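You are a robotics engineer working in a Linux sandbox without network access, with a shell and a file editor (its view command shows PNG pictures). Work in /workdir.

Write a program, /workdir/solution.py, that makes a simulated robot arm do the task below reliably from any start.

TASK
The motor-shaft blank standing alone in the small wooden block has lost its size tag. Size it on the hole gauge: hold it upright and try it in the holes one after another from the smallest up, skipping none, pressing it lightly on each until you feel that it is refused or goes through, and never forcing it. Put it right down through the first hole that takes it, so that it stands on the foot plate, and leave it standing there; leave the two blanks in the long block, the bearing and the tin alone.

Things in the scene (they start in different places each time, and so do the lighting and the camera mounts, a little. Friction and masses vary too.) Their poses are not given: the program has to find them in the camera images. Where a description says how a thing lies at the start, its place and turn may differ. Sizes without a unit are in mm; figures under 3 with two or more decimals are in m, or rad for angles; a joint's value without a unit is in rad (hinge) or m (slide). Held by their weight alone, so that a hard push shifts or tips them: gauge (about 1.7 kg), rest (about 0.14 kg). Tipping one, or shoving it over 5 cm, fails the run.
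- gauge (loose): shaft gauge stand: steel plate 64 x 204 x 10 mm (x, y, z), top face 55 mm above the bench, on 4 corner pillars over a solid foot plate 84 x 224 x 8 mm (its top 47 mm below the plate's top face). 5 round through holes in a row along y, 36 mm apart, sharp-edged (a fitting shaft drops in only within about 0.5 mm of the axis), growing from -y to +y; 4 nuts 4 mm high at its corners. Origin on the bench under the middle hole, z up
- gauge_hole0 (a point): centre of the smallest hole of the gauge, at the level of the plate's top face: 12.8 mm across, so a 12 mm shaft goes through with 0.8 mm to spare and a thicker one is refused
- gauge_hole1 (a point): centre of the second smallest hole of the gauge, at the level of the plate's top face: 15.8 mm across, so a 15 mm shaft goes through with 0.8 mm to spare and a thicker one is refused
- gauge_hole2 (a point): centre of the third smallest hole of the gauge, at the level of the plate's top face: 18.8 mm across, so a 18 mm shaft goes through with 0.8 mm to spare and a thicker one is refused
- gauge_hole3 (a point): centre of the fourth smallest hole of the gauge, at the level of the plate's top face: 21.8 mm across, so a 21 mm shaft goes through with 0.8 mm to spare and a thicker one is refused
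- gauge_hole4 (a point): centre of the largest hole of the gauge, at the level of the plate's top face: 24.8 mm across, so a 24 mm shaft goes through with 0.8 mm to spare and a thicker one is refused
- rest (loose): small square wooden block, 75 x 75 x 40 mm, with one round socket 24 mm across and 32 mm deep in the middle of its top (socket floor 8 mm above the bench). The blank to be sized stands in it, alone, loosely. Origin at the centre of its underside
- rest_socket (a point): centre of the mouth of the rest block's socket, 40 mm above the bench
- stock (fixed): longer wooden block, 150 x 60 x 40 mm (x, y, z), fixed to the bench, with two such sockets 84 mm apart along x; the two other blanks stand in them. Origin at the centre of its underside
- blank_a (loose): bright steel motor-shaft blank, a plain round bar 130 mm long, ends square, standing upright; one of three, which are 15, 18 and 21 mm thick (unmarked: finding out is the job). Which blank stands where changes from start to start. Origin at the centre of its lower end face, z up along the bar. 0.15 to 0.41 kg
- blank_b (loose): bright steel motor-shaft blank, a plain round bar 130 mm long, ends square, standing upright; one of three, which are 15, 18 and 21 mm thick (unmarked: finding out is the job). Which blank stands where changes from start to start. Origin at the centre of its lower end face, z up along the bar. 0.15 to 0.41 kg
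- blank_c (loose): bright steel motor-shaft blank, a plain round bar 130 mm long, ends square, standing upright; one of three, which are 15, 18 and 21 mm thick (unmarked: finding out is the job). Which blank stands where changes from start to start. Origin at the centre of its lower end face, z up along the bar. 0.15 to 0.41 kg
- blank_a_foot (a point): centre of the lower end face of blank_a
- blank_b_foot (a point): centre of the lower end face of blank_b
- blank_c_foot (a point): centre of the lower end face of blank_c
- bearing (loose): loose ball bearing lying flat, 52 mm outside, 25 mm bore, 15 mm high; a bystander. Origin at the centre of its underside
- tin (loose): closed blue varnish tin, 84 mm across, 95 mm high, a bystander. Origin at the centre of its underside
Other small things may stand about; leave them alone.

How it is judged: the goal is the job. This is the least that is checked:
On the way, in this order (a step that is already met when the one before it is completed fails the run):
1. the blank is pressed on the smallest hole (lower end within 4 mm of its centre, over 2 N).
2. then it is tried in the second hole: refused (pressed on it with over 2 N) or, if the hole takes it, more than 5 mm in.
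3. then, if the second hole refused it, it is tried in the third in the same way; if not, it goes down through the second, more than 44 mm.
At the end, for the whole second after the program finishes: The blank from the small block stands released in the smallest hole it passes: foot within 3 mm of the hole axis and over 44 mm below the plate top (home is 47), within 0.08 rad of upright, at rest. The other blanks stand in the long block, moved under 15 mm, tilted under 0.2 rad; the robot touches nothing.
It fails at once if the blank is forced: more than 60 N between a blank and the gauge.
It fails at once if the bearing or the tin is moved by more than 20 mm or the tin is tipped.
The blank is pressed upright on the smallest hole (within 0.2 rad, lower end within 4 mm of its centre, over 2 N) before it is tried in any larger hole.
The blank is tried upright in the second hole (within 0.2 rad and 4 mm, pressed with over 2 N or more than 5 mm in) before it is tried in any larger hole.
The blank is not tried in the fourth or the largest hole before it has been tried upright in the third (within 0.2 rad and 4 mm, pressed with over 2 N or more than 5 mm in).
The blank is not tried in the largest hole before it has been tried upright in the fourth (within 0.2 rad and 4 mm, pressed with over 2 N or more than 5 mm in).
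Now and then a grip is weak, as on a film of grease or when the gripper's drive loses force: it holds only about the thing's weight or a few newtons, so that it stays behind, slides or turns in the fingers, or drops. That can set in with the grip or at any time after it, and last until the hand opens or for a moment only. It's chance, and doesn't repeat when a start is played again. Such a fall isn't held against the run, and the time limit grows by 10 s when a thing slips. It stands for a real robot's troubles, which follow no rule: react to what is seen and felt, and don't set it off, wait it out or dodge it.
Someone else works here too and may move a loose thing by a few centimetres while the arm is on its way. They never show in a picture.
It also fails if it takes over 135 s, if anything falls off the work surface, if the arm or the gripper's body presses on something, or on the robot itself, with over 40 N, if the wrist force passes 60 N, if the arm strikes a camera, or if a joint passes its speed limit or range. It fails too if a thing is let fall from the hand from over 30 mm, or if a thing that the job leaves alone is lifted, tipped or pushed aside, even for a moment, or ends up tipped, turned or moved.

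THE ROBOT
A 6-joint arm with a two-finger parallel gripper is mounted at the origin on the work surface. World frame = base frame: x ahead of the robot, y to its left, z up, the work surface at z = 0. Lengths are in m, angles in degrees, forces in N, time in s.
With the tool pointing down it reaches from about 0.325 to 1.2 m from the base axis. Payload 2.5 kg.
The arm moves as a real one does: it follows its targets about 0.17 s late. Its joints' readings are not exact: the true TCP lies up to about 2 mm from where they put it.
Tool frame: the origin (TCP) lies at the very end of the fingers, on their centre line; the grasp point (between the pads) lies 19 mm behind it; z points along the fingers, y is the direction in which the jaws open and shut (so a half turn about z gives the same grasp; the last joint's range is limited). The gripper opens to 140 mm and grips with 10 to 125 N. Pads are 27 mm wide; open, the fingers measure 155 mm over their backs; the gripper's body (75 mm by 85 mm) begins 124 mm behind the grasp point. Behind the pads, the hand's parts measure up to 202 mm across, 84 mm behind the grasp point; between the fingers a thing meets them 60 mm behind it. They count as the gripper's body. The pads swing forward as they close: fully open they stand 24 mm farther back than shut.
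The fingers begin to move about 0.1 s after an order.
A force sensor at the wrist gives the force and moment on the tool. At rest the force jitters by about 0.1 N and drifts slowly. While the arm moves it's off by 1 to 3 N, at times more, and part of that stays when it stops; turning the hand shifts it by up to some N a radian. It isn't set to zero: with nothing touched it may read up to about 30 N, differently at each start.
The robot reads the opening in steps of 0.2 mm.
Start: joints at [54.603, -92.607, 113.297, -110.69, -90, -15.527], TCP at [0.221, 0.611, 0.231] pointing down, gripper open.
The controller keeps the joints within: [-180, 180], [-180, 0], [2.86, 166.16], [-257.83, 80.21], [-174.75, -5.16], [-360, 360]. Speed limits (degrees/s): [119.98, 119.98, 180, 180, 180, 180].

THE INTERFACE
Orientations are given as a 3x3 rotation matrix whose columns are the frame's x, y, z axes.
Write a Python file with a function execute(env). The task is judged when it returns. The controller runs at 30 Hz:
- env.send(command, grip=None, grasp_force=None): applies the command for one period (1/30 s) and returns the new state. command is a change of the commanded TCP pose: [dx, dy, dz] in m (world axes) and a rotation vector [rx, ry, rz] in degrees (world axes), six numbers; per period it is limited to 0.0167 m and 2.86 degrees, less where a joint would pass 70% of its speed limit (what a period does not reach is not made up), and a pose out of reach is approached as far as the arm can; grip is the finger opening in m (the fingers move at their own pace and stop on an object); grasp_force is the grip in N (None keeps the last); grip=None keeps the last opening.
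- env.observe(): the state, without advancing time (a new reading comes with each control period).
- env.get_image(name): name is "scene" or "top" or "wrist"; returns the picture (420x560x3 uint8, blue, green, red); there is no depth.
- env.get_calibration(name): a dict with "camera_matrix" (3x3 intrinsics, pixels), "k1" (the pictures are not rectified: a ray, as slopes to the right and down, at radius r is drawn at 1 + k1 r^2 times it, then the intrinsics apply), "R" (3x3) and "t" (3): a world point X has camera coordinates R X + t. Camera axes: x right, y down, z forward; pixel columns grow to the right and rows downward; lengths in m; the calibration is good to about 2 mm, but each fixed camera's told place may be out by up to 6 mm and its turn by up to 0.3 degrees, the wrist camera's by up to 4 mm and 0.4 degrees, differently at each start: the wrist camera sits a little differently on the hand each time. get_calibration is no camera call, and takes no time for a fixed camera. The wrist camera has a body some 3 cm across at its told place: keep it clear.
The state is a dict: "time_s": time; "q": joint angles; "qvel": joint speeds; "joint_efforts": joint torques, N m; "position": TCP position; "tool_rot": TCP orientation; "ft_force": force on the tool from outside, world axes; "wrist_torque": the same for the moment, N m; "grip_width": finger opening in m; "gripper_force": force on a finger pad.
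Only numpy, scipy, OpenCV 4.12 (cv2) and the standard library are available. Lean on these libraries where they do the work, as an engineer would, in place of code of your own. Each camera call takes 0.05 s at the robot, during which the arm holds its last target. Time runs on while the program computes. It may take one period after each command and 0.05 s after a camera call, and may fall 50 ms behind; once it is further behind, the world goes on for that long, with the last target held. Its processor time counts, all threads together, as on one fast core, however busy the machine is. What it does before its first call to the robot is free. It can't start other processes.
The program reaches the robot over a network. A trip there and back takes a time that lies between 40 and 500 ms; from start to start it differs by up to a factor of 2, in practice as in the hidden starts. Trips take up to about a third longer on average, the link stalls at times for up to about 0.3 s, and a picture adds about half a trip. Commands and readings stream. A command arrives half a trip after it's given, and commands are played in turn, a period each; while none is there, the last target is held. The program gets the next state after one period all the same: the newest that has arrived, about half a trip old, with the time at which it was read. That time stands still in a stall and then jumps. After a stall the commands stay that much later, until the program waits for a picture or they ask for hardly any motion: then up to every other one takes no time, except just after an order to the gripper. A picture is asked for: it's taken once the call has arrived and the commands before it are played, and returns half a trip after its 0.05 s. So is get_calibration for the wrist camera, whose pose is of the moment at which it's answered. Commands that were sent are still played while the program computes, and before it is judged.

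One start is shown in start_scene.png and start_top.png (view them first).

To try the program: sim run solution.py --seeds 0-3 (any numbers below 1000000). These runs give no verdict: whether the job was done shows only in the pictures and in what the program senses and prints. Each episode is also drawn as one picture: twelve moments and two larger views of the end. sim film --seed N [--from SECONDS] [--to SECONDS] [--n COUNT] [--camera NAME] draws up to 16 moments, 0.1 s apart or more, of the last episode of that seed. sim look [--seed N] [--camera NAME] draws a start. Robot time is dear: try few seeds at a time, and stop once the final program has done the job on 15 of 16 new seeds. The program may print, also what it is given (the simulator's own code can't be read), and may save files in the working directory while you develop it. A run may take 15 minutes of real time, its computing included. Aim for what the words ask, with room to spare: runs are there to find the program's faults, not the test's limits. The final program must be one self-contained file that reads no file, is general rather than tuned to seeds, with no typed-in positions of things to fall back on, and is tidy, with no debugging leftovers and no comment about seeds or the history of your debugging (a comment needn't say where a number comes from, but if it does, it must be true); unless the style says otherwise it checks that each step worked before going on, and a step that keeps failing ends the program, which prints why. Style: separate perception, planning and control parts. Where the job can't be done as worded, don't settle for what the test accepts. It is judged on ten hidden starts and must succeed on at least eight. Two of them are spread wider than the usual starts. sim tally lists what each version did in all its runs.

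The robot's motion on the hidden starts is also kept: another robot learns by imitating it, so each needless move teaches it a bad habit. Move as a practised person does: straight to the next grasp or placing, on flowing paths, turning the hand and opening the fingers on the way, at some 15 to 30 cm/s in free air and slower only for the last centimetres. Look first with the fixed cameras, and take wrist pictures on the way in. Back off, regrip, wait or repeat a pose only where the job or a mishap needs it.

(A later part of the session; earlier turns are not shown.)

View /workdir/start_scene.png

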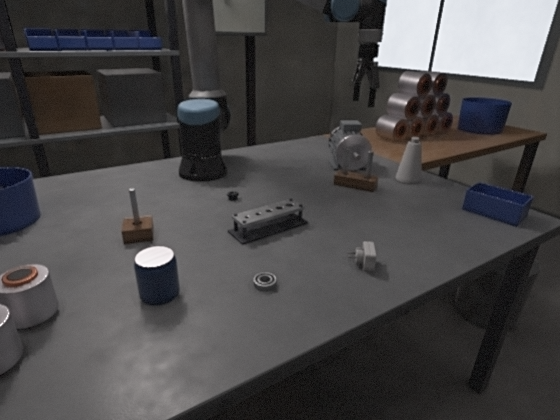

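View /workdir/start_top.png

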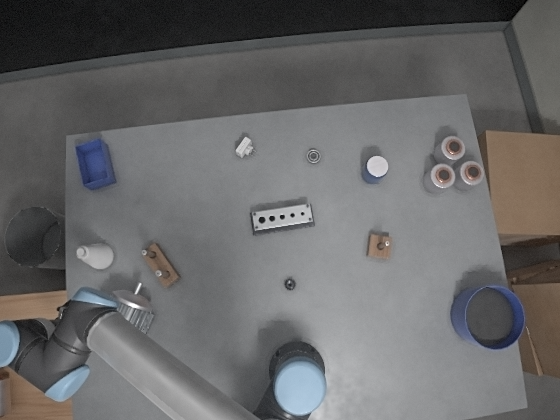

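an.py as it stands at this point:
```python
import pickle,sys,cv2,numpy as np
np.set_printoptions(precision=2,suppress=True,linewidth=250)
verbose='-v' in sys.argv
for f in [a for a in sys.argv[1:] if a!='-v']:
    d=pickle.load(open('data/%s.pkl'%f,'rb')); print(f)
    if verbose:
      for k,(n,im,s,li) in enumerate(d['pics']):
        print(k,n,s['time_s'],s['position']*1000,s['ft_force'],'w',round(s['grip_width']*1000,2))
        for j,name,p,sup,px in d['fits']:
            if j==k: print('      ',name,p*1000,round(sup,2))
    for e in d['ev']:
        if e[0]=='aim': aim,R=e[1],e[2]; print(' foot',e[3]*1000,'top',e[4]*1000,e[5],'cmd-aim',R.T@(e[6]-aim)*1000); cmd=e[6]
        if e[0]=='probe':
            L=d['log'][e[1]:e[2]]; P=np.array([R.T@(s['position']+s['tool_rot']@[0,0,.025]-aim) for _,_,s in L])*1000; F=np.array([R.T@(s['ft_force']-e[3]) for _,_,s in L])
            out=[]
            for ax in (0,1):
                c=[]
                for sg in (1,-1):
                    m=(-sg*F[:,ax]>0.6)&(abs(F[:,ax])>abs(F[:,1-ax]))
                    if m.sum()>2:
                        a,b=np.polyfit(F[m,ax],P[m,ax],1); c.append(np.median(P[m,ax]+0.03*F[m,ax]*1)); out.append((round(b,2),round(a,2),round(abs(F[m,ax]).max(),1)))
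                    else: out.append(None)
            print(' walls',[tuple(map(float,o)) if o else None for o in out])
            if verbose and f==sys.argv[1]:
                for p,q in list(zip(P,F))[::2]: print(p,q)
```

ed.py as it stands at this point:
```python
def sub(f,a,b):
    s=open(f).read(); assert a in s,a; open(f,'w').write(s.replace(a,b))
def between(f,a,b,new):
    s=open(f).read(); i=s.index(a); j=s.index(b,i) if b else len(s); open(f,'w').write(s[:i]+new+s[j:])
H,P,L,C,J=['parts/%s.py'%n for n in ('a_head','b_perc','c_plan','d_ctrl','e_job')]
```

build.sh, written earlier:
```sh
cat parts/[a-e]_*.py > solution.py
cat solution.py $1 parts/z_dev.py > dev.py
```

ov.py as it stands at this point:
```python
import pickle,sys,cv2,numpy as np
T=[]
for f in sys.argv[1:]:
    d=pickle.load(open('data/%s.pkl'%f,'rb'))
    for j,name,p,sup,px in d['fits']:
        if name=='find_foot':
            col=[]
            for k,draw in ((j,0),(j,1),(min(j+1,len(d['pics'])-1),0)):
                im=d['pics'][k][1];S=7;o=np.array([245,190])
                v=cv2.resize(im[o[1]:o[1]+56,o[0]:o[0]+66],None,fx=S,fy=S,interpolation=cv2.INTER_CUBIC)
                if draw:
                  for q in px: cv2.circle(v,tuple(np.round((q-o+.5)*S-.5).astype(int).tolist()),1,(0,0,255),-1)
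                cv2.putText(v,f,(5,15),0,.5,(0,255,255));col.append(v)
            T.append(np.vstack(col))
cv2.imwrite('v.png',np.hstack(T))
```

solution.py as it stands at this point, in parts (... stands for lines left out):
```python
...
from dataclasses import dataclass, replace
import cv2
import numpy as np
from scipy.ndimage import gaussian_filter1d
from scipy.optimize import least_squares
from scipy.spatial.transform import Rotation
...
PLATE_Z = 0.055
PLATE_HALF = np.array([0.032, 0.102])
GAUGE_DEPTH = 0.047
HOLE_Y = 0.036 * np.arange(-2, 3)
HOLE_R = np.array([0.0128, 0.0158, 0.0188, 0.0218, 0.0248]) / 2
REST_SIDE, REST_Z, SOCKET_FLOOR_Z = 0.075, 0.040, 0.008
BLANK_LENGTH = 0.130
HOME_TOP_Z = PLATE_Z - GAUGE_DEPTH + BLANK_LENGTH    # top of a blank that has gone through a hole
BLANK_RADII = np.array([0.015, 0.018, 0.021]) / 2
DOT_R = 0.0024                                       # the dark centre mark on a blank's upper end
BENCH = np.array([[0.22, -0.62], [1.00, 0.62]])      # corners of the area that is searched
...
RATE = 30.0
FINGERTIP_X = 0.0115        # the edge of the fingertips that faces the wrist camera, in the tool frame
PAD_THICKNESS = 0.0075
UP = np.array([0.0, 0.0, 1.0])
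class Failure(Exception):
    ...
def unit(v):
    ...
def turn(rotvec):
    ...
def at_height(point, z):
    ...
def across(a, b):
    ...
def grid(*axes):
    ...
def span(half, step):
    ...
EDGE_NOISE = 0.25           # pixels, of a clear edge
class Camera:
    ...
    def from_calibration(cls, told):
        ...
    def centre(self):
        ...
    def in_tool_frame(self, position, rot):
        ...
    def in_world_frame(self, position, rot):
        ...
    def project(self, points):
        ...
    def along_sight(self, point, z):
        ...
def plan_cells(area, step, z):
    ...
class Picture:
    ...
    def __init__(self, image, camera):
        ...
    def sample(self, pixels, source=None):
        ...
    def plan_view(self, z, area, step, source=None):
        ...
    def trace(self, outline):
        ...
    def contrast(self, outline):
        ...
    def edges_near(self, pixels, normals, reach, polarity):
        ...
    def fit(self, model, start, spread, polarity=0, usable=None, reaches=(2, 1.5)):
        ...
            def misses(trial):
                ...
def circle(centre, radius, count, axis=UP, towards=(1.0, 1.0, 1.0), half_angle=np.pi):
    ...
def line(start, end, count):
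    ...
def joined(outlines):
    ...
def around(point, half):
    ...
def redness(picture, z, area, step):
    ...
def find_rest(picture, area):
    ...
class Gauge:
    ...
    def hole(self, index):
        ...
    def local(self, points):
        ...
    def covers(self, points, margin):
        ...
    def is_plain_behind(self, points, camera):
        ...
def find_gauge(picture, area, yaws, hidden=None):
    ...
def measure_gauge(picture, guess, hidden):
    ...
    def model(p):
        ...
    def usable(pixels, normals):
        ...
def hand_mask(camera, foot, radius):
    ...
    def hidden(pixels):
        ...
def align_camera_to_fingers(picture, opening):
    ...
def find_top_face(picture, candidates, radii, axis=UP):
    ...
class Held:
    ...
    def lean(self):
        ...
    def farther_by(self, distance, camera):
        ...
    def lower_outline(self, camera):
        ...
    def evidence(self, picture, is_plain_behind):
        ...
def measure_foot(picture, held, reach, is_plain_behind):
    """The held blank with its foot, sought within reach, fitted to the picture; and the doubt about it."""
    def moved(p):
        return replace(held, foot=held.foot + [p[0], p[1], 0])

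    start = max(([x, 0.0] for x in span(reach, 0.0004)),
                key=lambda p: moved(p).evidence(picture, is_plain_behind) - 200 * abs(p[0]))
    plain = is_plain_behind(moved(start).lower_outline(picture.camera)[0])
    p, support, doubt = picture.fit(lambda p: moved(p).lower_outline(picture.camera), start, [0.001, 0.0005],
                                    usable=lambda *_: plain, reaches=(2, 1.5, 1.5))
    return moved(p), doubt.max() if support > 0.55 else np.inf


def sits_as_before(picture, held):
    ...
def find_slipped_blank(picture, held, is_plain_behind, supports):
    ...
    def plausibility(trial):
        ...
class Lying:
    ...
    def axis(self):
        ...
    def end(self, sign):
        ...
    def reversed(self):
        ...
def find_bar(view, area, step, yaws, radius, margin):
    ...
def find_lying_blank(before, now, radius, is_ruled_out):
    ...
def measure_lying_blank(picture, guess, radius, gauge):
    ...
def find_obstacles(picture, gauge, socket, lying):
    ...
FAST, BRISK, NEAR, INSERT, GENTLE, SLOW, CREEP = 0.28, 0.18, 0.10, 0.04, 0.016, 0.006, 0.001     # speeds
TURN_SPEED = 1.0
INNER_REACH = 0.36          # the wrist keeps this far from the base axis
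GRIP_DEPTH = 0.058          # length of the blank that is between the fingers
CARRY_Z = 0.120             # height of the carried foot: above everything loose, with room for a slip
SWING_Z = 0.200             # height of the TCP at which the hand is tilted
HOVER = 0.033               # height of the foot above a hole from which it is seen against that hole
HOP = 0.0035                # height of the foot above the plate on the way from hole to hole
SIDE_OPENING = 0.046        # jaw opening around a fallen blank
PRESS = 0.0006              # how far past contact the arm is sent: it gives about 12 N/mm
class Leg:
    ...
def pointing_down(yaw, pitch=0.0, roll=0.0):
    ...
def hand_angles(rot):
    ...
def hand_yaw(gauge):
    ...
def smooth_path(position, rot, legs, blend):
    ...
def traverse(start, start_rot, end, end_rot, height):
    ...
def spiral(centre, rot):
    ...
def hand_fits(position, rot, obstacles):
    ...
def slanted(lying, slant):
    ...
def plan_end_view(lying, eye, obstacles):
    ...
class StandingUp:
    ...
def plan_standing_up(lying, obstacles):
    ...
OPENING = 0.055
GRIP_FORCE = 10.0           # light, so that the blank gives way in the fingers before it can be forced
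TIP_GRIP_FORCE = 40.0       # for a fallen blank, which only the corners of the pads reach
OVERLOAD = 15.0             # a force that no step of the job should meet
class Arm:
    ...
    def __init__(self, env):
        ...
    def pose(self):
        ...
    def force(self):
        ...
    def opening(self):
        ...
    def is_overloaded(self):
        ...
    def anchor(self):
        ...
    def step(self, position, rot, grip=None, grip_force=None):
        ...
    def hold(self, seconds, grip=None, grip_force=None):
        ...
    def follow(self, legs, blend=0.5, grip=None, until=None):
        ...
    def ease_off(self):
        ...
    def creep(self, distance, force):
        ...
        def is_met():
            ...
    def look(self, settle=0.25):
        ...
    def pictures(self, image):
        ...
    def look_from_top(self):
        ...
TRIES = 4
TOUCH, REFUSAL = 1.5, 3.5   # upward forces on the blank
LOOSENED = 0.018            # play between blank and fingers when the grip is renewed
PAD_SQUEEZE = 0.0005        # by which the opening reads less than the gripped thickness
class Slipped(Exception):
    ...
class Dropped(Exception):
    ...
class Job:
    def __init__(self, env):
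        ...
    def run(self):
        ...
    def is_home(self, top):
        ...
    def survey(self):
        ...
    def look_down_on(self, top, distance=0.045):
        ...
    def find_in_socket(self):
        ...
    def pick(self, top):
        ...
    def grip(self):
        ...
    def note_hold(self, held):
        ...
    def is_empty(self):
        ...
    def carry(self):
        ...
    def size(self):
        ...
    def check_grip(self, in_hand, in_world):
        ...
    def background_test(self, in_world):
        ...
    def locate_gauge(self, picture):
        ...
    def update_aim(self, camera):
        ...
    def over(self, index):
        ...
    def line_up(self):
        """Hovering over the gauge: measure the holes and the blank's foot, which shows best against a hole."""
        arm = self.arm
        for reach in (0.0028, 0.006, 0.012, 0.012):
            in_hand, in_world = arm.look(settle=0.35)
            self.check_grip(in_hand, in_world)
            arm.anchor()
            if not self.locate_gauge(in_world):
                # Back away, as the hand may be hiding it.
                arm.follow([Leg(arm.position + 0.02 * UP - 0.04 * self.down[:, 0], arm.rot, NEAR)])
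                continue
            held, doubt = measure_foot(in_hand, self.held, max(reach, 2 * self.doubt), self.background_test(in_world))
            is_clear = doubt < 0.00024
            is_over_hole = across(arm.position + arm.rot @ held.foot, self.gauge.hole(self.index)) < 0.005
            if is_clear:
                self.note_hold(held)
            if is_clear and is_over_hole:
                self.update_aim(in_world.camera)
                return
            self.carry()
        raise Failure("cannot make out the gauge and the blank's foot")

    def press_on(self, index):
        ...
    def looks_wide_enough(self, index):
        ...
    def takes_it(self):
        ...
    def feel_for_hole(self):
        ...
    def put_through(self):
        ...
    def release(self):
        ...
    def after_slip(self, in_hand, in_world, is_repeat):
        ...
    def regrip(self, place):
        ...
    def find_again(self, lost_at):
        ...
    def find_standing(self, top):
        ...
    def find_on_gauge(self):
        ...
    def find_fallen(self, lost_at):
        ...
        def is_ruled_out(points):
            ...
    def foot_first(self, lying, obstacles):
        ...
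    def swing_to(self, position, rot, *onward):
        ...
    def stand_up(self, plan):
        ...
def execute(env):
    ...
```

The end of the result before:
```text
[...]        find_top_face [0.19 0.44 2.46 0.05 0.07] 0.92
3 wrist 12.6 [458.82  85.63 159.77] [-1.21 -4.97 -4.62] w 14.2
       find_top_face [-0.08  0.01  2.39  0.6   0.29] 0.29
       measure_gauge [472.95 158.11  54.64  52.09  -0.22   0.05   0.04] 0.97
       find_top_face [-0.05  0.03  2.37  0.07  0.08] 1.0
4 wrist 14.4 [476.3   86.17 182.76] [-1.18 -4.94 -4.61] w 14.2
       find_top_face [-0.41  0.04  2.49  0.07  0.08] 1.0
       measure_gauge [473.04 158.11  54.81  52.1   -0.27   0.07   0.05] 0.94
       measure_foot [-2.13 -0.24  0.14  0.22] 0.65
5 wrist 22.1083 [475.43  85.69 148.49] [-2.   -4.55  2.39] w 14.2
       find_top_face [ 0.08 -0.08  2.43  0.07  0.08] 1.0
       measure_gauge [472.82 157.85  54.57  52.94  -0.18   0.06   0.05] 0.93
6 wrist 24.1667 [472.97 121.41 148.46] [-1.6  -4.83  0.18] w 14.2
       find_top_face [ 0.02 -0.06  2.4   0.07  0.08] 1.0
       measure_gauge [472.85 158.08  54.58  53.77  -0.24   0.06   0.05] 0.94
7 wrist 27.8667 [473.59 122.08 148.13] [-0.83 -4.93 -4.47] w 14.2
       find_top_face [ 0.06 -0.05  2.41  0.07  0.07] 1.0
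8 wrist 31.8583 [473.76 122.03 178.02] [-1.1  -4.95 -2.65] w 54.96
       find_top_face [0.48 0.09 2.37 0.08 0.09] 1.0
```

```bash
cd /workdir; python3 an.py -v r_011778 | cut -c1-130 | head -36; sed -i "s/name=='find_foot'/name=='measure_foot'/" ov.py; python3 ov.py r_011778
```

View /workdir/v.png

```text
r_011778
0 top 1.0167 [220.93 611.31 231.21] [ -0.16  -2.8  -10.83] w 139.92
1 wrist 6.4333 [ 612.66 -242.02  183.04] [ -0.8   -3.18 -10.82] w 54.96
       align_camera_to_fingers [-1.54  0.76  0.    0.07  0.08] 0.94
       find_top_face [-0.69 -0.09  2.16  0.08  0.08] 1.0
2 wrist 8.6667 [ 620.64 -248.27   80.32] [-2.05 -1.62 -5.43] w 20.61
       find_top_face [-0.04  0.28  2.24  0.07  0.07] 1.0
3 wrist 12.0833 [491.73  52.45 159.69] [ -0.81  -3.14 -14.  ] w 20.61
       find_top_face [0.04 0.05 2.19 0.07 0.07] 1.0
       measure_gauge [ 522.28  111.33   53.55 5996.27   -0.13    0.05    0.05] 0.93
       measure_foot [-0.23  0.16  0.25  0.17] 0.67
4 wrist 13.775 [502.17  42.15 160.  ] [ -0.93  -2.96 -14.12] w 20.61
       find_top_face [ 0.02 -0.01  2.22  0.07  0.07] 1.0
       measure_gauge [ 522.36  111.07   53.47 5995.24   -0.17    0.06    0.06] 0.89
       measure_foot [-0.01  0.01  0.1   0.18] 0.55
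5 wrist 15.3333 [502.12  41.93 159.96] [ -1.07  -2.98 -14.19] w 20.61
       find_top_face [0.03 0.   2.23 0.07 0.07] 1.0
       measure_gauge [ 522.25  111.06   53.59 5993.82   -0.13    0.06    0.06] 0.89
       measure_foot [-0.02  0.18  0.1   0.17] 0.55
6 wrist 17.125 [502.01  41.9  160.06] [ -0.93  -3.06 -14.38] w 20.61
       find_top_face [0.03 0.02 2.22 0.08 0.08] 1.0
       measure_gauge [ 522.37  110.97   53.74 5993.93   -0.11    0.06    0.06] 0.9
       measure_foot [ 0.04 -0.01  0.11  0.17] 0.66
7 wrist 20.1583 [502.8   41.63 127.32] [-2.54 -2.67 -6.01] w 20.61
       find_top_face [0.01 0.03 2.23 0.07 0.07] 1.0
       measure_gauge [ 522.12  111.12   53.62 5991.46   -0.12    0.06    0.06] 0.89
8 wrist 22.375 [514.4   75.63 128.99] [-4.98 -6.68 14.99] w 20.61
       find_top_face [-0.08  0.11  2.23  0.07  0.07] 1.0
       measure_gauge [ 521.88  111.34   53.3  5994.77   -0.1     0.06    0.05] 0.85
       find_top_face [-0.15 -0.11  2.3   0.07  0.07] 1.0
9 wrist 24.825 [514.42  75.86 127.46] [-1.73 -2.66 -7.35] w 20.61
       find_top_face [-0.06 -0.08  2.23  0.06  0.07] 1.0
10 wrist 26.7 [512.46  76.49 159.96] [ -1.04  -3.21 -14.43] w 20.61
       find_top_face [-0.04  0.    2.25  0.06  0.07] 1.0
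       measure_gauge [ 522.19  111.27   53.54 5996.29   -0.16    0.07    0.05] 0.85
       measure_foot [-0.79  0.4   0.09  0.13] 0.8
```

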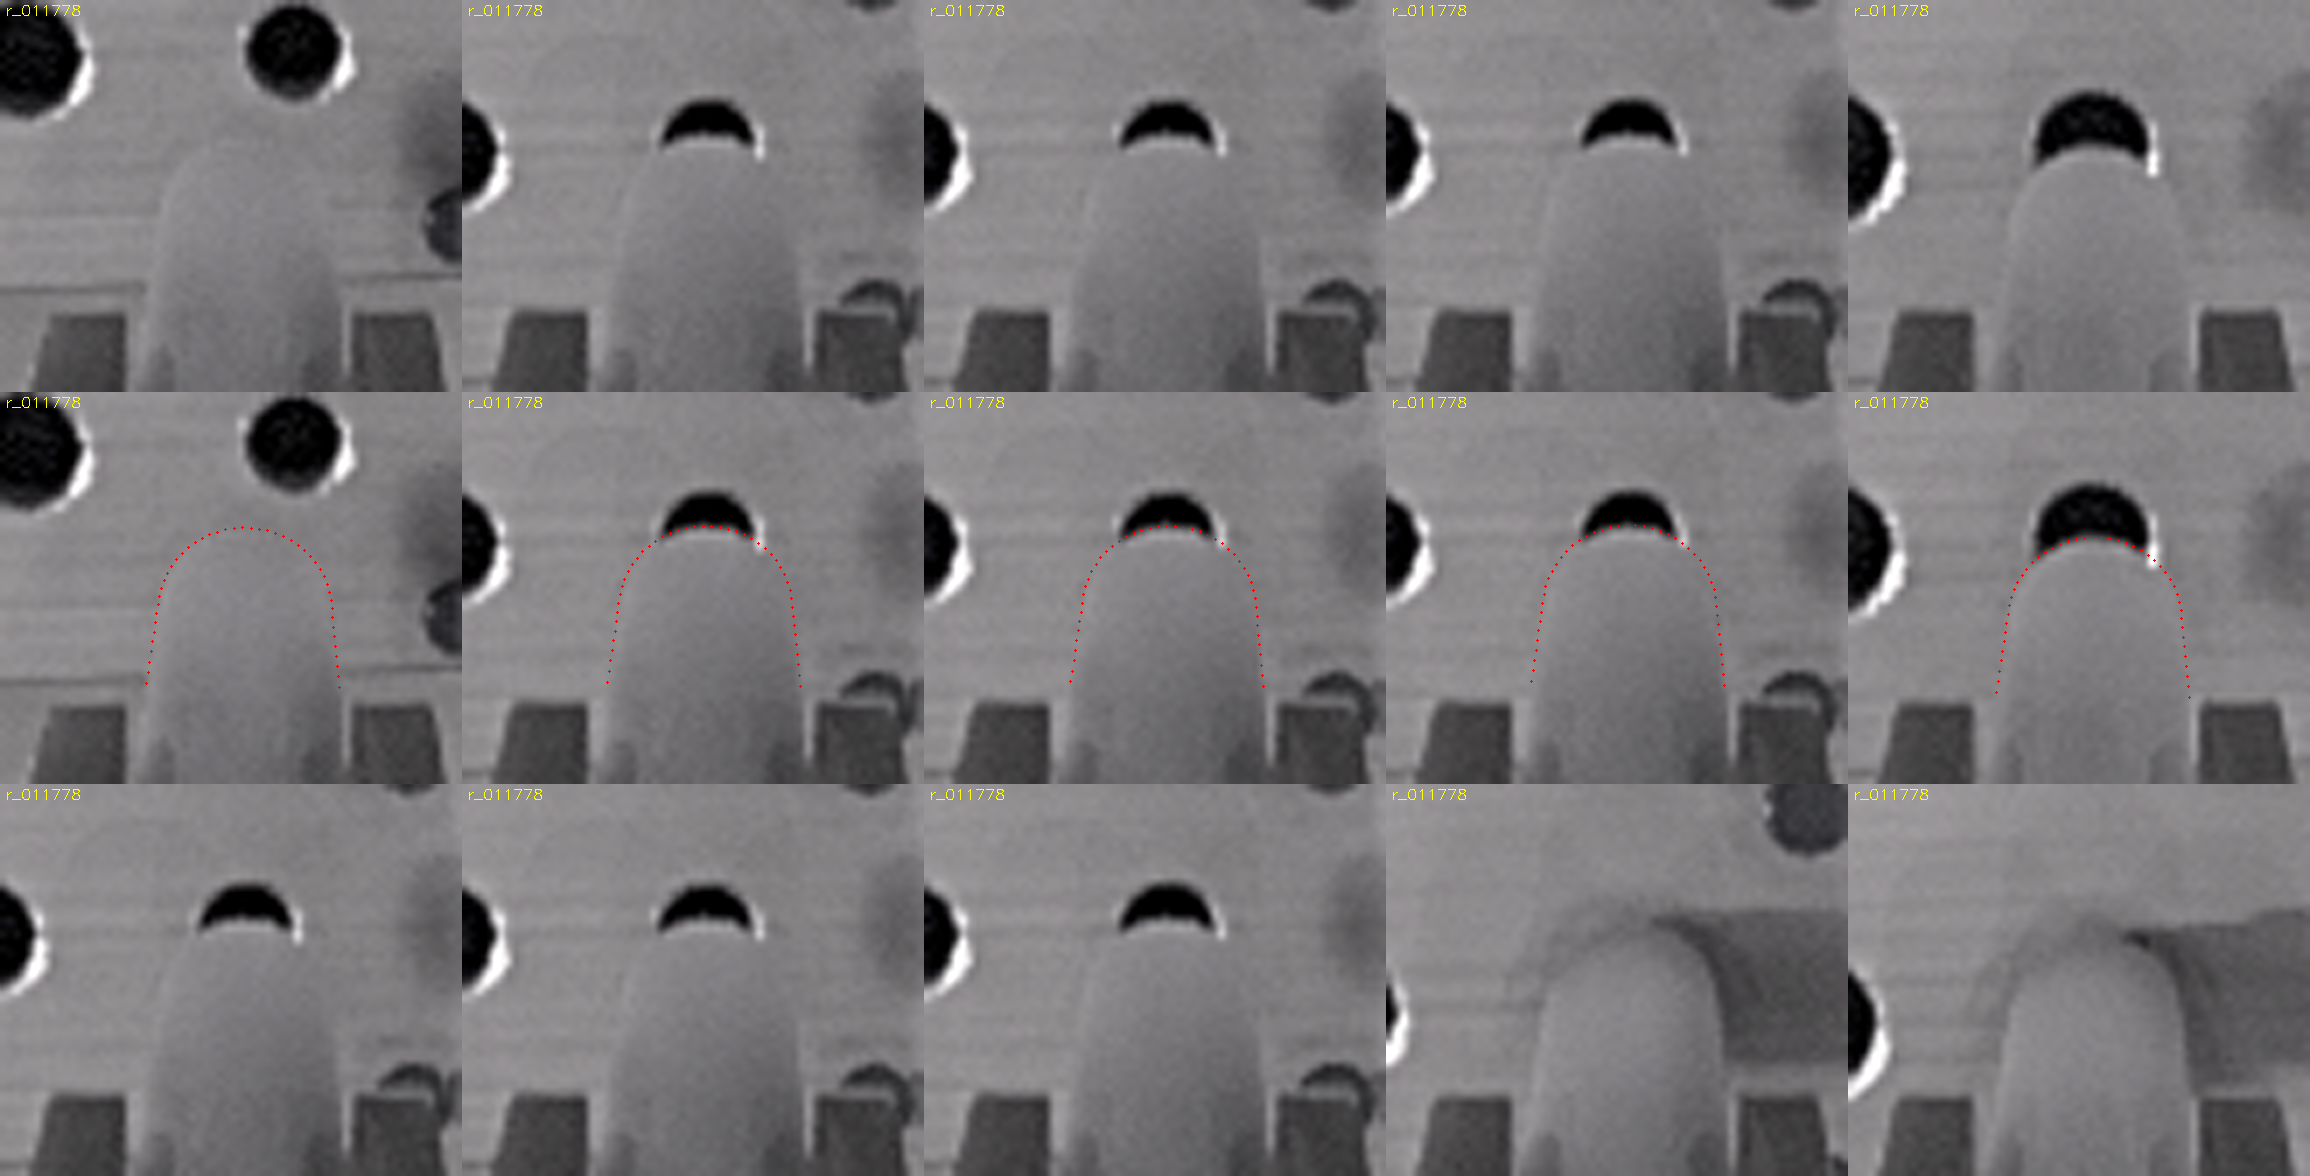

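```bash
cd /workdir; python3 - <<'E'
from ed import *
sub(P,'''    p, support, doubt = picture.fit(lambda p: moved(p).lower_outline(picture.camera), start, [0.001, 0.0005],
                                    usable=lambda *_: plain, reaches=(2, 1.5, 1.5))
    return moved(p), doubt.max() if support > 0.55 else np.inf''','''    p, _, doubt = picture.fit(lambda p: moved(p).lower_outline(picture.camera), start, [0.001, 0.0005],
                              usable=lambda *_: plain, reaches=(2, 1.5, 1.5))
    return moved(p), doubt[0]''')
sub(P,'fitted to the picture; and the doubt about it."""','fitted to the picture; and the doubt along x."""')
sub(J,'doubt < 0.00024','doubt < 0.00022')
E
sh build.sh; awk 'length>120' solution.py; sim run solution.py --seeds 300-307 | grep -v drawn
```

```text
seed 300: ran (28.82 s, 0.66 s of it while the program computed)
  peaks (forces smoothed over 0.04 s; joint_speed as a share of its limit): {'wrist_N': 5.06, 'joint_speed': 0.39}; upsets: ['gauge was moved 15 mm at 10.8 s']
  printed:
    Hole 1: 8.1 N, 0.8 mm off its centre.
    Hole 2: 6.7 N, 0.4 mm off its centre.
    Hole 3: 6.3 N, 0.5 mm off its centre.
    Hole 4: -0.0 N, 0.2 mm off its centre.
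    Done: the blank stands in the 21.8 mm hole.
seed 301: ran (35.94 s, 0.64 s of it while the program computed)
  peaks (forces smoothed over 0.04 s; joint_speed as a share of its limit): {'wrist_N': 6.85, 'joint_speed': 0.35}; upsets: ['gauge was moved 23 mm at 17.3 s']
  printed:
    Lost the blank: it slid out of the fingers.
    Hole 1: 7.9 N, 0.8 mm off its centre.
    Hole 2: 5.9 N, 0.3 mm off its centre.
    Hole 3: 5.7 N, 0.3 mm off its centre.
    Hole 4: 0.1 N, 0.2 mm off its centre.
    Done: the blank stands in the 21.8 mm hole.
seed 302: ran (25.0 s, 0.71 s of it while the program computed)
  peaks (forces smoothed over 0.04 s; joint_speed as a share of its limit): {'wrist_N': 4.51, 'joint_speed': 0.39}; upsets: ['gauge was moved 35 mm at 10.1 s']
  printed:
    Hole 1: 6.1 N, 0.5 mm off its centre.
    Hole 2: 6.6 N, 0.4 mm off its centre.
    Hole 3: -0.1 N, 0.2 mm off its centre.
    Done: the blank stands in the 18.8 mm hole.
seed 303: ran (31.62 s, 0.58 s of it while the program computed)
  peaks (forces smoothed over 0.04 s; joint_speed as a share of its limit): {'wrist_N': 4.95, 'joint_speed': 0.32}
  printed:
    Lost the blank: it slid out of the fingers.
    Hole 1: 6.6 N, 0.8 mm off its centre.
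    Hole 2: 6.7 N, 0.4 mm off its centre.
    Hole 3: 6.5 N, 0.5 mm off its centre.
    Hole 4: 0.0 N, 0.2 mm off its centre.
    Done: the blank stands in the 21.8 mm hole.
seed 304: ran (25.52 s, 0.67 s of it while the program computed)
  peaks (forces smoothed over 0.04 s; joint_speed as a share of its limit): {'wrist_N': 4.0, 'joint_speed': 0.4}
  printed:
    Hole 1: 5.6 N, 0.7 mm off its centre.
    Hole 2: 6.0 N, 0.4 mm off its centre.
    Hole 3: -0.1 N, 0.2 mm off its centre.
    Done: the blank stands in the 18.8 mm hole.
seed 305: ran (26.61 s, 0.7 s of it while the program computed)
  peaks (forces smoothed over 0.04 s; joint_speed as a share of its limit): {'wrist_N': 6.42, 'joint_speed': 0.34}; upsets: ['gauge was moved 32 mm at 3.2 s']
  printed:
    Hole 1: 6.5 N, 0.6 mm off its centre.
    Hole 2: 7.2 N, 0.3 mm off its centre.
    Hole 3: 6.7 N, 0.4 mm off its centre.
    Hole 4: -0.1 N, 0.3 mm off its centre.
    Done: the blank stands in the 21.8 mm hole.
seed 306: ran (26.21 s, 0.68 s of it while the program computed)
  peaks (forces smoothed over 0.04 s; joint_speed as a share of its limit): {'wrist_N': 6.71, 'joint_speed': 0.4}; upsets: ['gauge was moved 31 mm at 3.5 s']
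  printed:
    Hole 1: 6.6 N, 0.7 mm off its centre.
    Hole 2: 7.8 N, 0.5 mm off its centre.
    Hole 3: 7.0 N, 0.4 mm off its centre.
    Hole 4: -0.0 N, 0.3 mm off its centre.
    Done: the blank stands in the 21.8 mm hole.
seed 307: ran (28.81 s, 0.66 s of it while the program computed)
  peaks (forces smoothed over 0.04 s; joint_speed as a share of its limit): {'wrist_N': 5.82, 'joint_speed': 0.32}
  printed:
    Hole 1: 7.5 N, 0.7 mm off its centre.
    Hole 2: 7.1 N, 0.4 mm off its centre.
    Hole 3: 6.9 N, 0.3 mm off its centre.
    Hole 4: -0.0 N, 0.4 mm off its centre.
    Done: the blank stands in the 21.8 mm hole.
8 run
```

```bash
cd /workdir; sim run solution.py --seeds 308-315 | grep -v drawn; sim tally | tail -3; python3 -c "
import cv2,glob,numpy as np
T=[]
for s in range(300,316):
    im=cv2.imread(sorted(glob.glob('pics/film_*_%d.png'%s))[-1]); w=im[675:,:600][60:330,100:460].copy(); t=cv2.resize(im[450:675,900:1200][50:190,30:270],(463,270)); cv2.putText(w,str(s),(5,22),0,.8,(0,255,255),2); T.append(np.hstack([w,t]))
cv2.imwrite('v.png',np.vstack([np.hstack(T[k:k+2]) for k in range(0,16,2)]))"
```

View /workdir/v.png

```text
seed 308: ran (27.47 s, 0.69 s of it while the program computed)
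  peaks (forces smoothed over 0.04 s; joint_speed as a share of its limit): {'wrist_N': 6.41, 'joint_speed': 0.38}; upsets: ['gauge was moved 21 mm at 4.3 s']
  printed:
    Hole 1: 7.5 N, 0.8 mm off its centre.
    Hole 2: 7.7 N, 0.4 mm off its centre.
    Hole 3: 7.3 N, 0.5 mm off its centre.
    Hole 4: 0.2 N, 0.2 mm off its centre.
    Done: the blank stands in the 21.8 mm hole.
seed 309: ran (27.42 s, 0.71 s of it while the program computed)
  peaks (forces smoothed over 0.04 s; joint_speed as a share of its limit): {'wrist_N': 7.82, 'joint_speed': 0.37}
  printed:
    Hole 1: 9.0 N, 0.5 mm off its centre.
    Hole 2: 8.0 N, 0.5 mm off its centre.
    Hole 3: 7.4 N, 0.6 mm off its centre.
    Hole 4: 0.0 N, 0.2 mm off its centre.
    Done: the blank stands in the 21.8 mm hole.
seed 310: ran (32.81 s, 0.71 s of it while the program computed)
  peaks (forces smoothed over 0.04 s; joint_speed as a share of its limit): {'wrist_N': 6.32, 'joint_speed': 0.36}
  printed:
    Lost the blank: it slid out of the fingers.
    Hole 1: 5.5 N, 0.6 mm off its centre.
    Hole 2: 6.1 N, 0.4 mm off its centre.
    Hole 3: 5.8 N, 0.4 mm off its centre.
    Hole 4: 0.1 N, 0.2 mm off its centre.
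    Done: the blank stands in the 21.8 mm hole.
seed 311: ran (24.71 s, 0.54 s of it while the program computed)
  peaks (forces smoothed over 0.04 s; joint_speed as a share of its limit): {'wrist_N': 7.13, 'joint_speed': 0.35}
  printed:
    Hole 1: 9.1 N, 0.9 mm off its centre.
    Hole 2: 6.9 N, 0.4 mm off its centre.
    Hole 3: 0.2 N, 0.2 mm off its centre.
    Done: the blank stands in the 18.8 mm hole.
seed 312: ran (28.09 s, 0.66 s of it while the program computed)
  peaks (forces smoothed over 0.04 s; joint_speed as a share of its limit): {'wrist_N': 5.96, 'joint_speed': 0.39}; upsets: ['gauge was moved 31 mm at 11.1 s']
  printed:
    Hole 1: 6.5 N, 0.5 mm off its centre.
    Hole 2: 6.6 N, 0.5 mm off its centre.
    Hole 3: 6.1 N, 0.3 mm off its centre.
    Hole 4: 0.0 N, 0.2 mm off its centre.
    Done: the blank stands in the 21.8 mm hole.
seed 313: ran (33.77 s, 0.68 s of it while the program computed)
  peaks (forces smoothed over 0.04 s; joint_speed as a share of its limit): {'wrist_N': 7.28, 'joint_speed': 0.4}; upsets: ['gauge was moved 16 mm at 16.3 s']
  printed:
    Lost the blank: it slid out of the fingers.
    Hole 1: 6.3 N, 0.5 mm off its centre.
    Hole 2: 6.3 N, 0.3 mm off its centre.
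    Hole 3: 5.9 N, 0.3 mm off its centre.
    Hole 4: -0.0 N, 0.3 mm off its centre.
    Done: the blank stands in the 21.8 mm hole.
seed 314: ran (23.57 s, 0.68 s of it while the program computed)
  peaks (forces smoothed over 0.04 s; joint_speed as a share of its limit): {'wrist_N': 6.91, 'joint_speed': 0.38}; upsets: ['gauge was moved 18 mm at 10.0 s']
  printed:
    Hole 1: 8.2 N, 1.0 mm off its centre.
    Hole 2: 0.0 N, 0.0 mm off its centre.
    Done: the blank stands in the 15.8 mm hole.
seed 315: ran (23.75 s, 0.53 s of it while the program computed)
  peaks (forces smoothed over 0.04 s; joint_speed as a share of its limit): {'wrist_N': 3.9, 'joint_speed': 0.4}
  printed:
    Hole 1: 6.2 N, 0.7 mm off its centre.
    Hole 2: 6.1 N, 0.4 mm off its centre.
    Hole 3: 0.1 N, 0.2 mm off its centre.
    Done: the blank stands in the 18.8 mm hole.
8 run
version 14, dev.py: 2 runs, on seeds 204,207; peak wrist force 7 N, highest fall 30 mm, largest shift of a thing to be left alone 0 mm
version 15, dev.py: 3 runs, on seeds 2,207; peak wrist force 26 N, highest fall 0 mm, largest shift of a thing to be left alone 0 mm
version 16, solution.py as it stands: 16 runs, on seeds 300-315; peak wrist force 8 N, highest fall 0 mm, largest shift of a thing to be left alone 0 mm
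```

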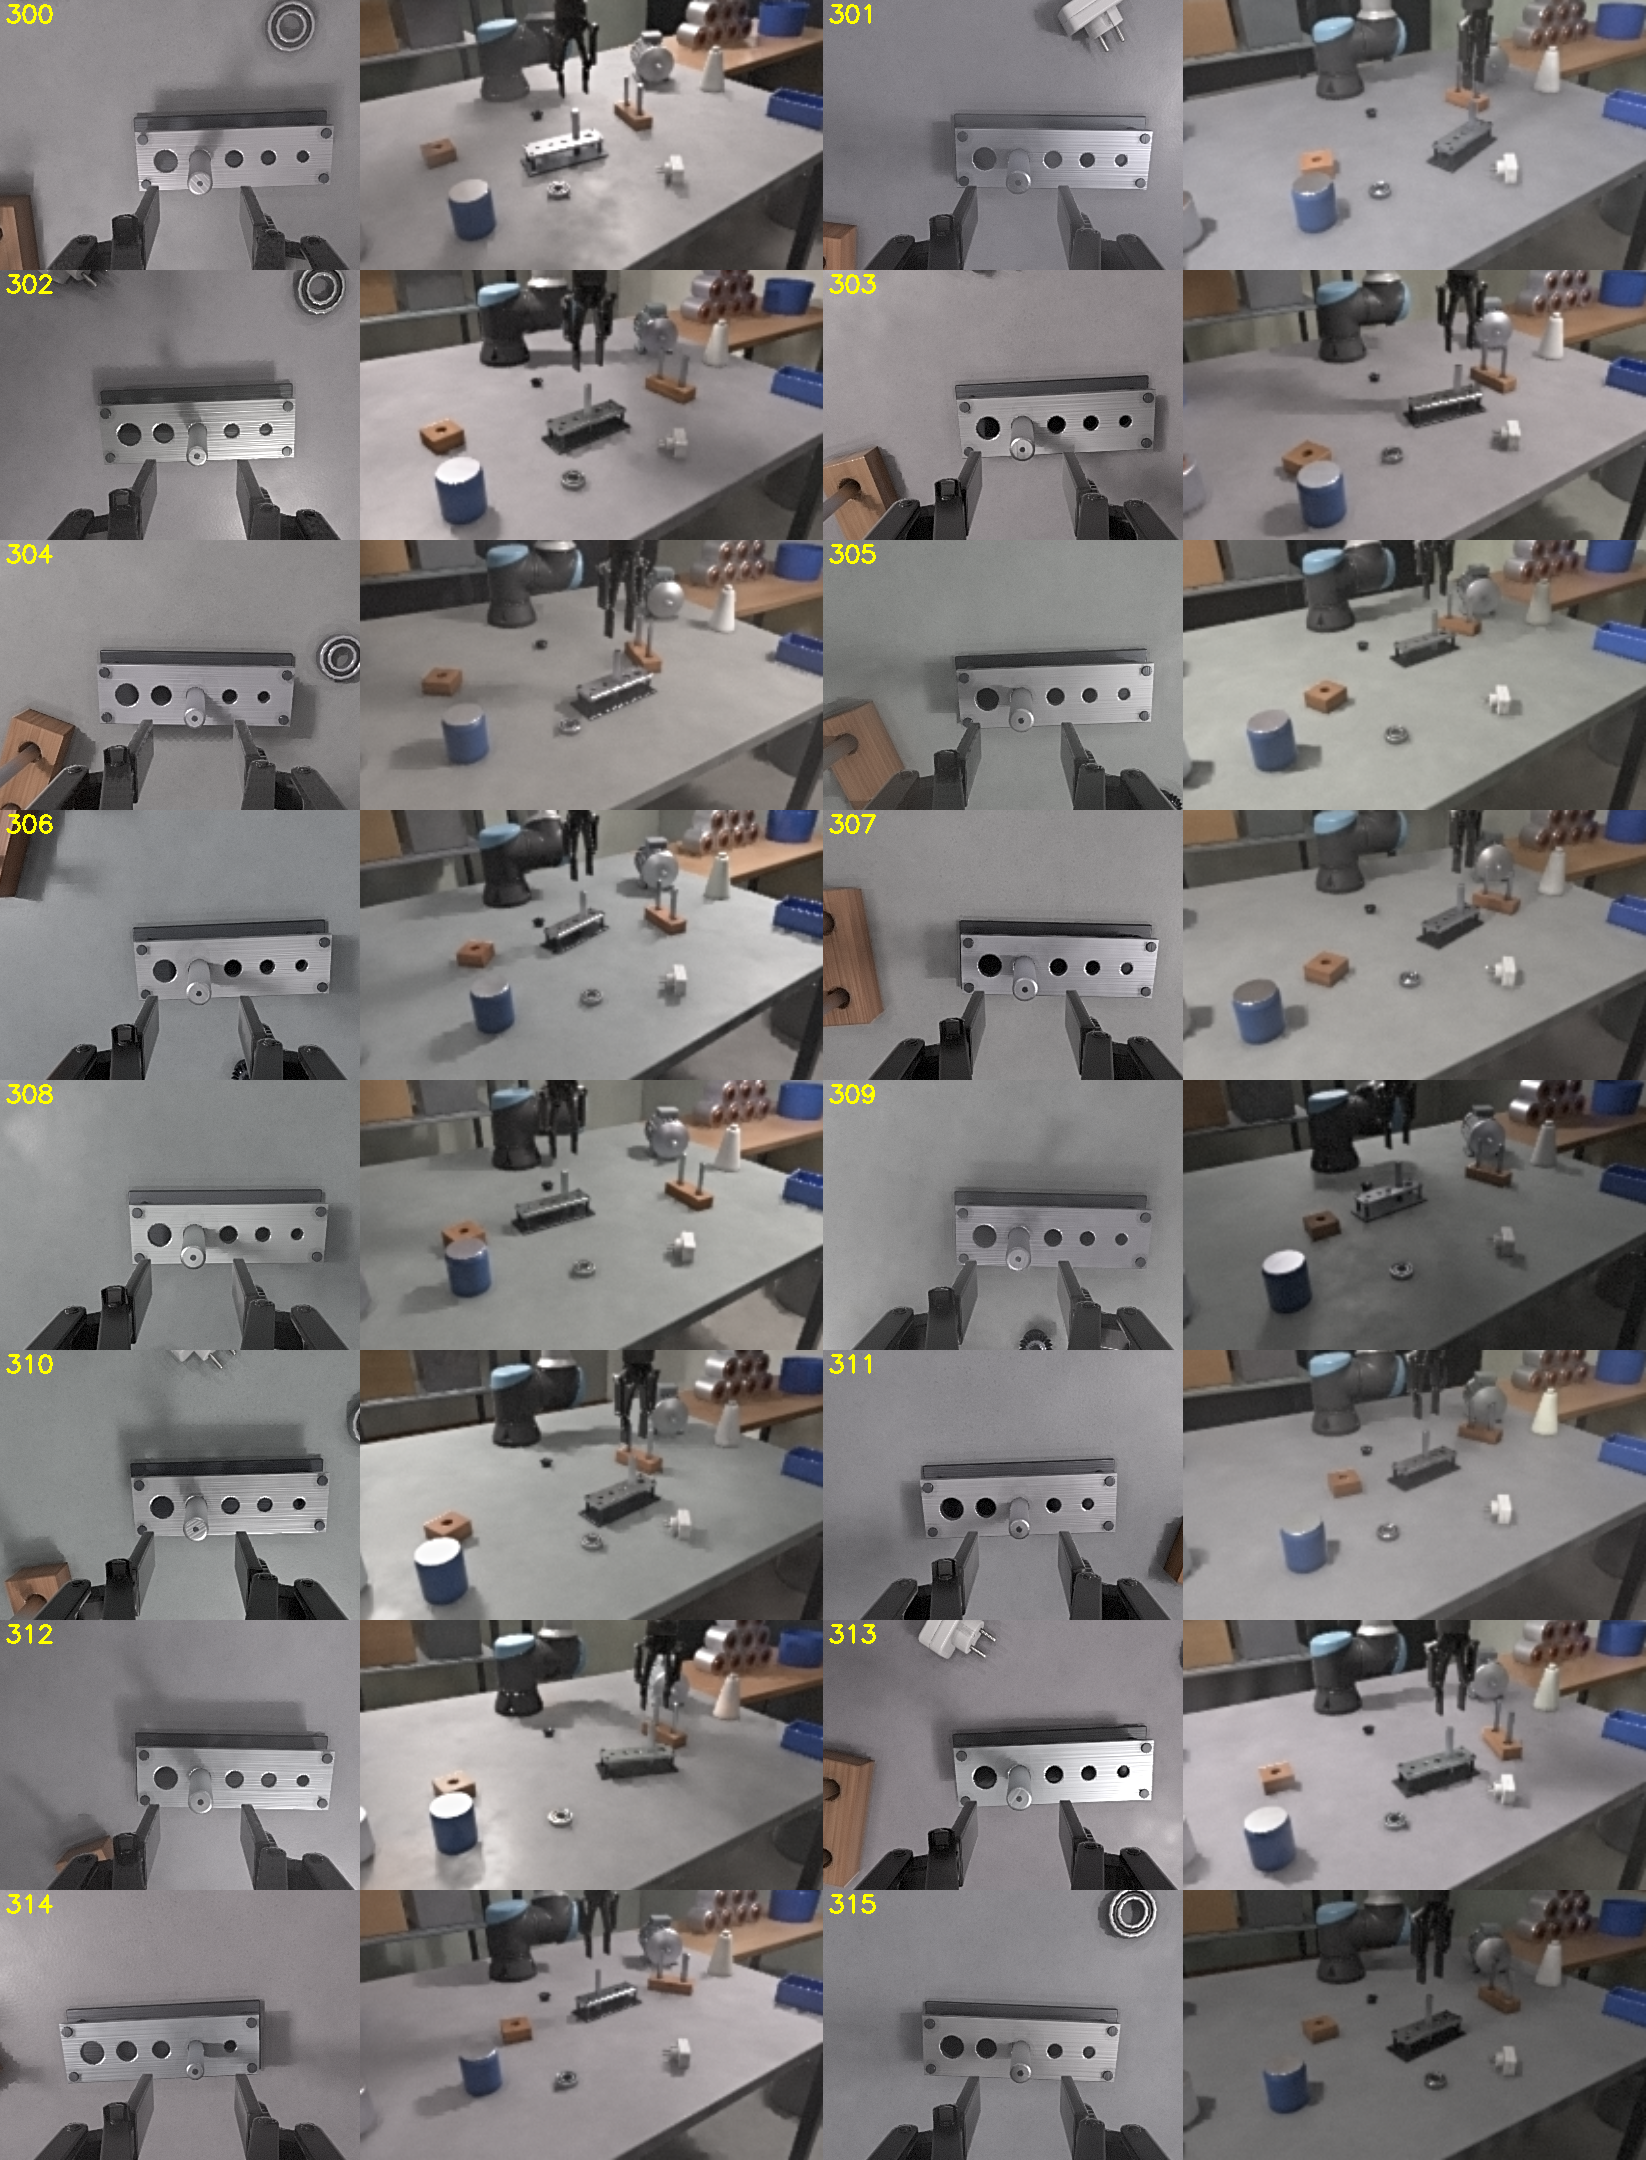

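```bash
cd /workdir && sim run solution.py --seeds 301,303 2>&1 | tail -50; grep -n "GRIP_FORCE" solution.py; sim tally | tail -30
```

```text
seed 301: ran (29.76 s, 0.59 s of it while the program computed)
  peaks (forces smoothed over 0.04 s; joint_speed as a share of its limit): {'wrist_N': 5.74, 'joint_speed': 0.35}; upsets: ['gauge was moved 23 mm at 11.0 s']
  printed:
    Hole 1: 8.0 N, 0.9 mm off its centre.
    Hole 2: 5.8 N, 0.3 mm off its centre.
    Hole 3: 5.5 N, 0.3 mm off its centre.
    Hole 4: -0.2 N, 0.2 mm off its centre.
    Done: the blank stands in the 21.8 mm hole.
seed 303: ran (26.03 s, 0.57 s of it while the program computed)
  peaks (forces smoothed over 0.04 s; joint_speed as a share of its limit): {'wrist_N': 4.97, 'joint_speed': 0.32}
  printed:
    Hole 1: 6.5 N, 0.8 mm off its centre.
    Hole 2: 7.1 N, 0.4 mm off its centre.
    Hole 3: 6.8 N, 0.4 mm off its centre.
    Hole 4: 0.1 N, 0.1 mm off its centre.
    Done: the blank stands in the 21.8 mm hole.
seed 301 drawn, picture: /workdir/pics/film_70_301.png
seed 303 drawn, picture: /workdir/pics/film_70_303.png
2 run
629:GRIP_FORCE = 10.0           # light, so that the blank gives way in the fingers before it can be forced
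630:TIP_GRIP_FORCE = 40.0       # for a fallen blank, which only the corners of the pads reach
832:            arm.hold(0.2, grip=0.0, grip_force=GRIP_FORCE)
838:            if arm.state["gripper_force"] > 0.65 * GRIP_FORCE:
1151:        arm.hold(0.5, grip=0.0, grip_force=TIP_GRIP_FORCE)
versions 1-4: 12 runs
version 5, dev.py: 3 runs, on seeds 7,9,11; peak wrist force 7 N, highest fall 98 mm, largest shift of a thing to be left alone 0 mm
version 6, dev.py: 2 runs, on seeds 7,9; peak wrist force 64 N, highest fall 95 mm, largest shift of a thing to be left alone 0 mm
version 7, dev.py: 5 runs, on seeds 9,12-15; peak wrist force 42 N, highest fall 74 mm, largest shift of a thing to be left alone 0 mm
version 8, dev.py: 3 runs, on seeds 9,14,16; peak wrist force 6 N, highest fall 76 mm, largest shift of a thing to be left alone 0 mm
version 9, dev.py: 4 runs, on seeds 7,9,13,15; peak wrist force 34 N, highest fall 84 mm, largest shift of a thing to be left alone 0 mm
version 10, dev.py: 4 runs, on seeds 7,17-18,116; peak wrist force 60 N, highest fall 93 mm, largest shift of a thing to be left alone 0 mm
version 11, dev.py: 3 runs, on seeds 4,17-18; peak wrist force 50 N, highest fall 85 mm, largest shift of a thing to be left alone 0 mm
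version 12, dev.py: 3 runs, on seeds 4,19-20; peak wrist force 37 N, highest fall 58 mm, largest shift of a thing to be left alone 0 mm
version 13, solution.py: 8 runs, on seeds 200-207; peak wrist force 39 N, highest fall 0 mm, largest shift of a thing to be left alone 0 mm
version 14, dev.py: 2 runs, on seeds 204,207; peak wrist force 7 N, highest fall 30 mm, largest shift of a thing to be left alone 0 mm
version 15, dev.py: 3 runs, on seeds 2,207; peak wrist force 26 N, highest fall 0 mm, largest shift of a thing to be left alone 0 mm
version 16, solution.py as it stands: 18 runs, on seeds 300-315; peak wrist force 8 N, highest fall 0 mm, largest shift of a thing to be left alone 0 mm
```

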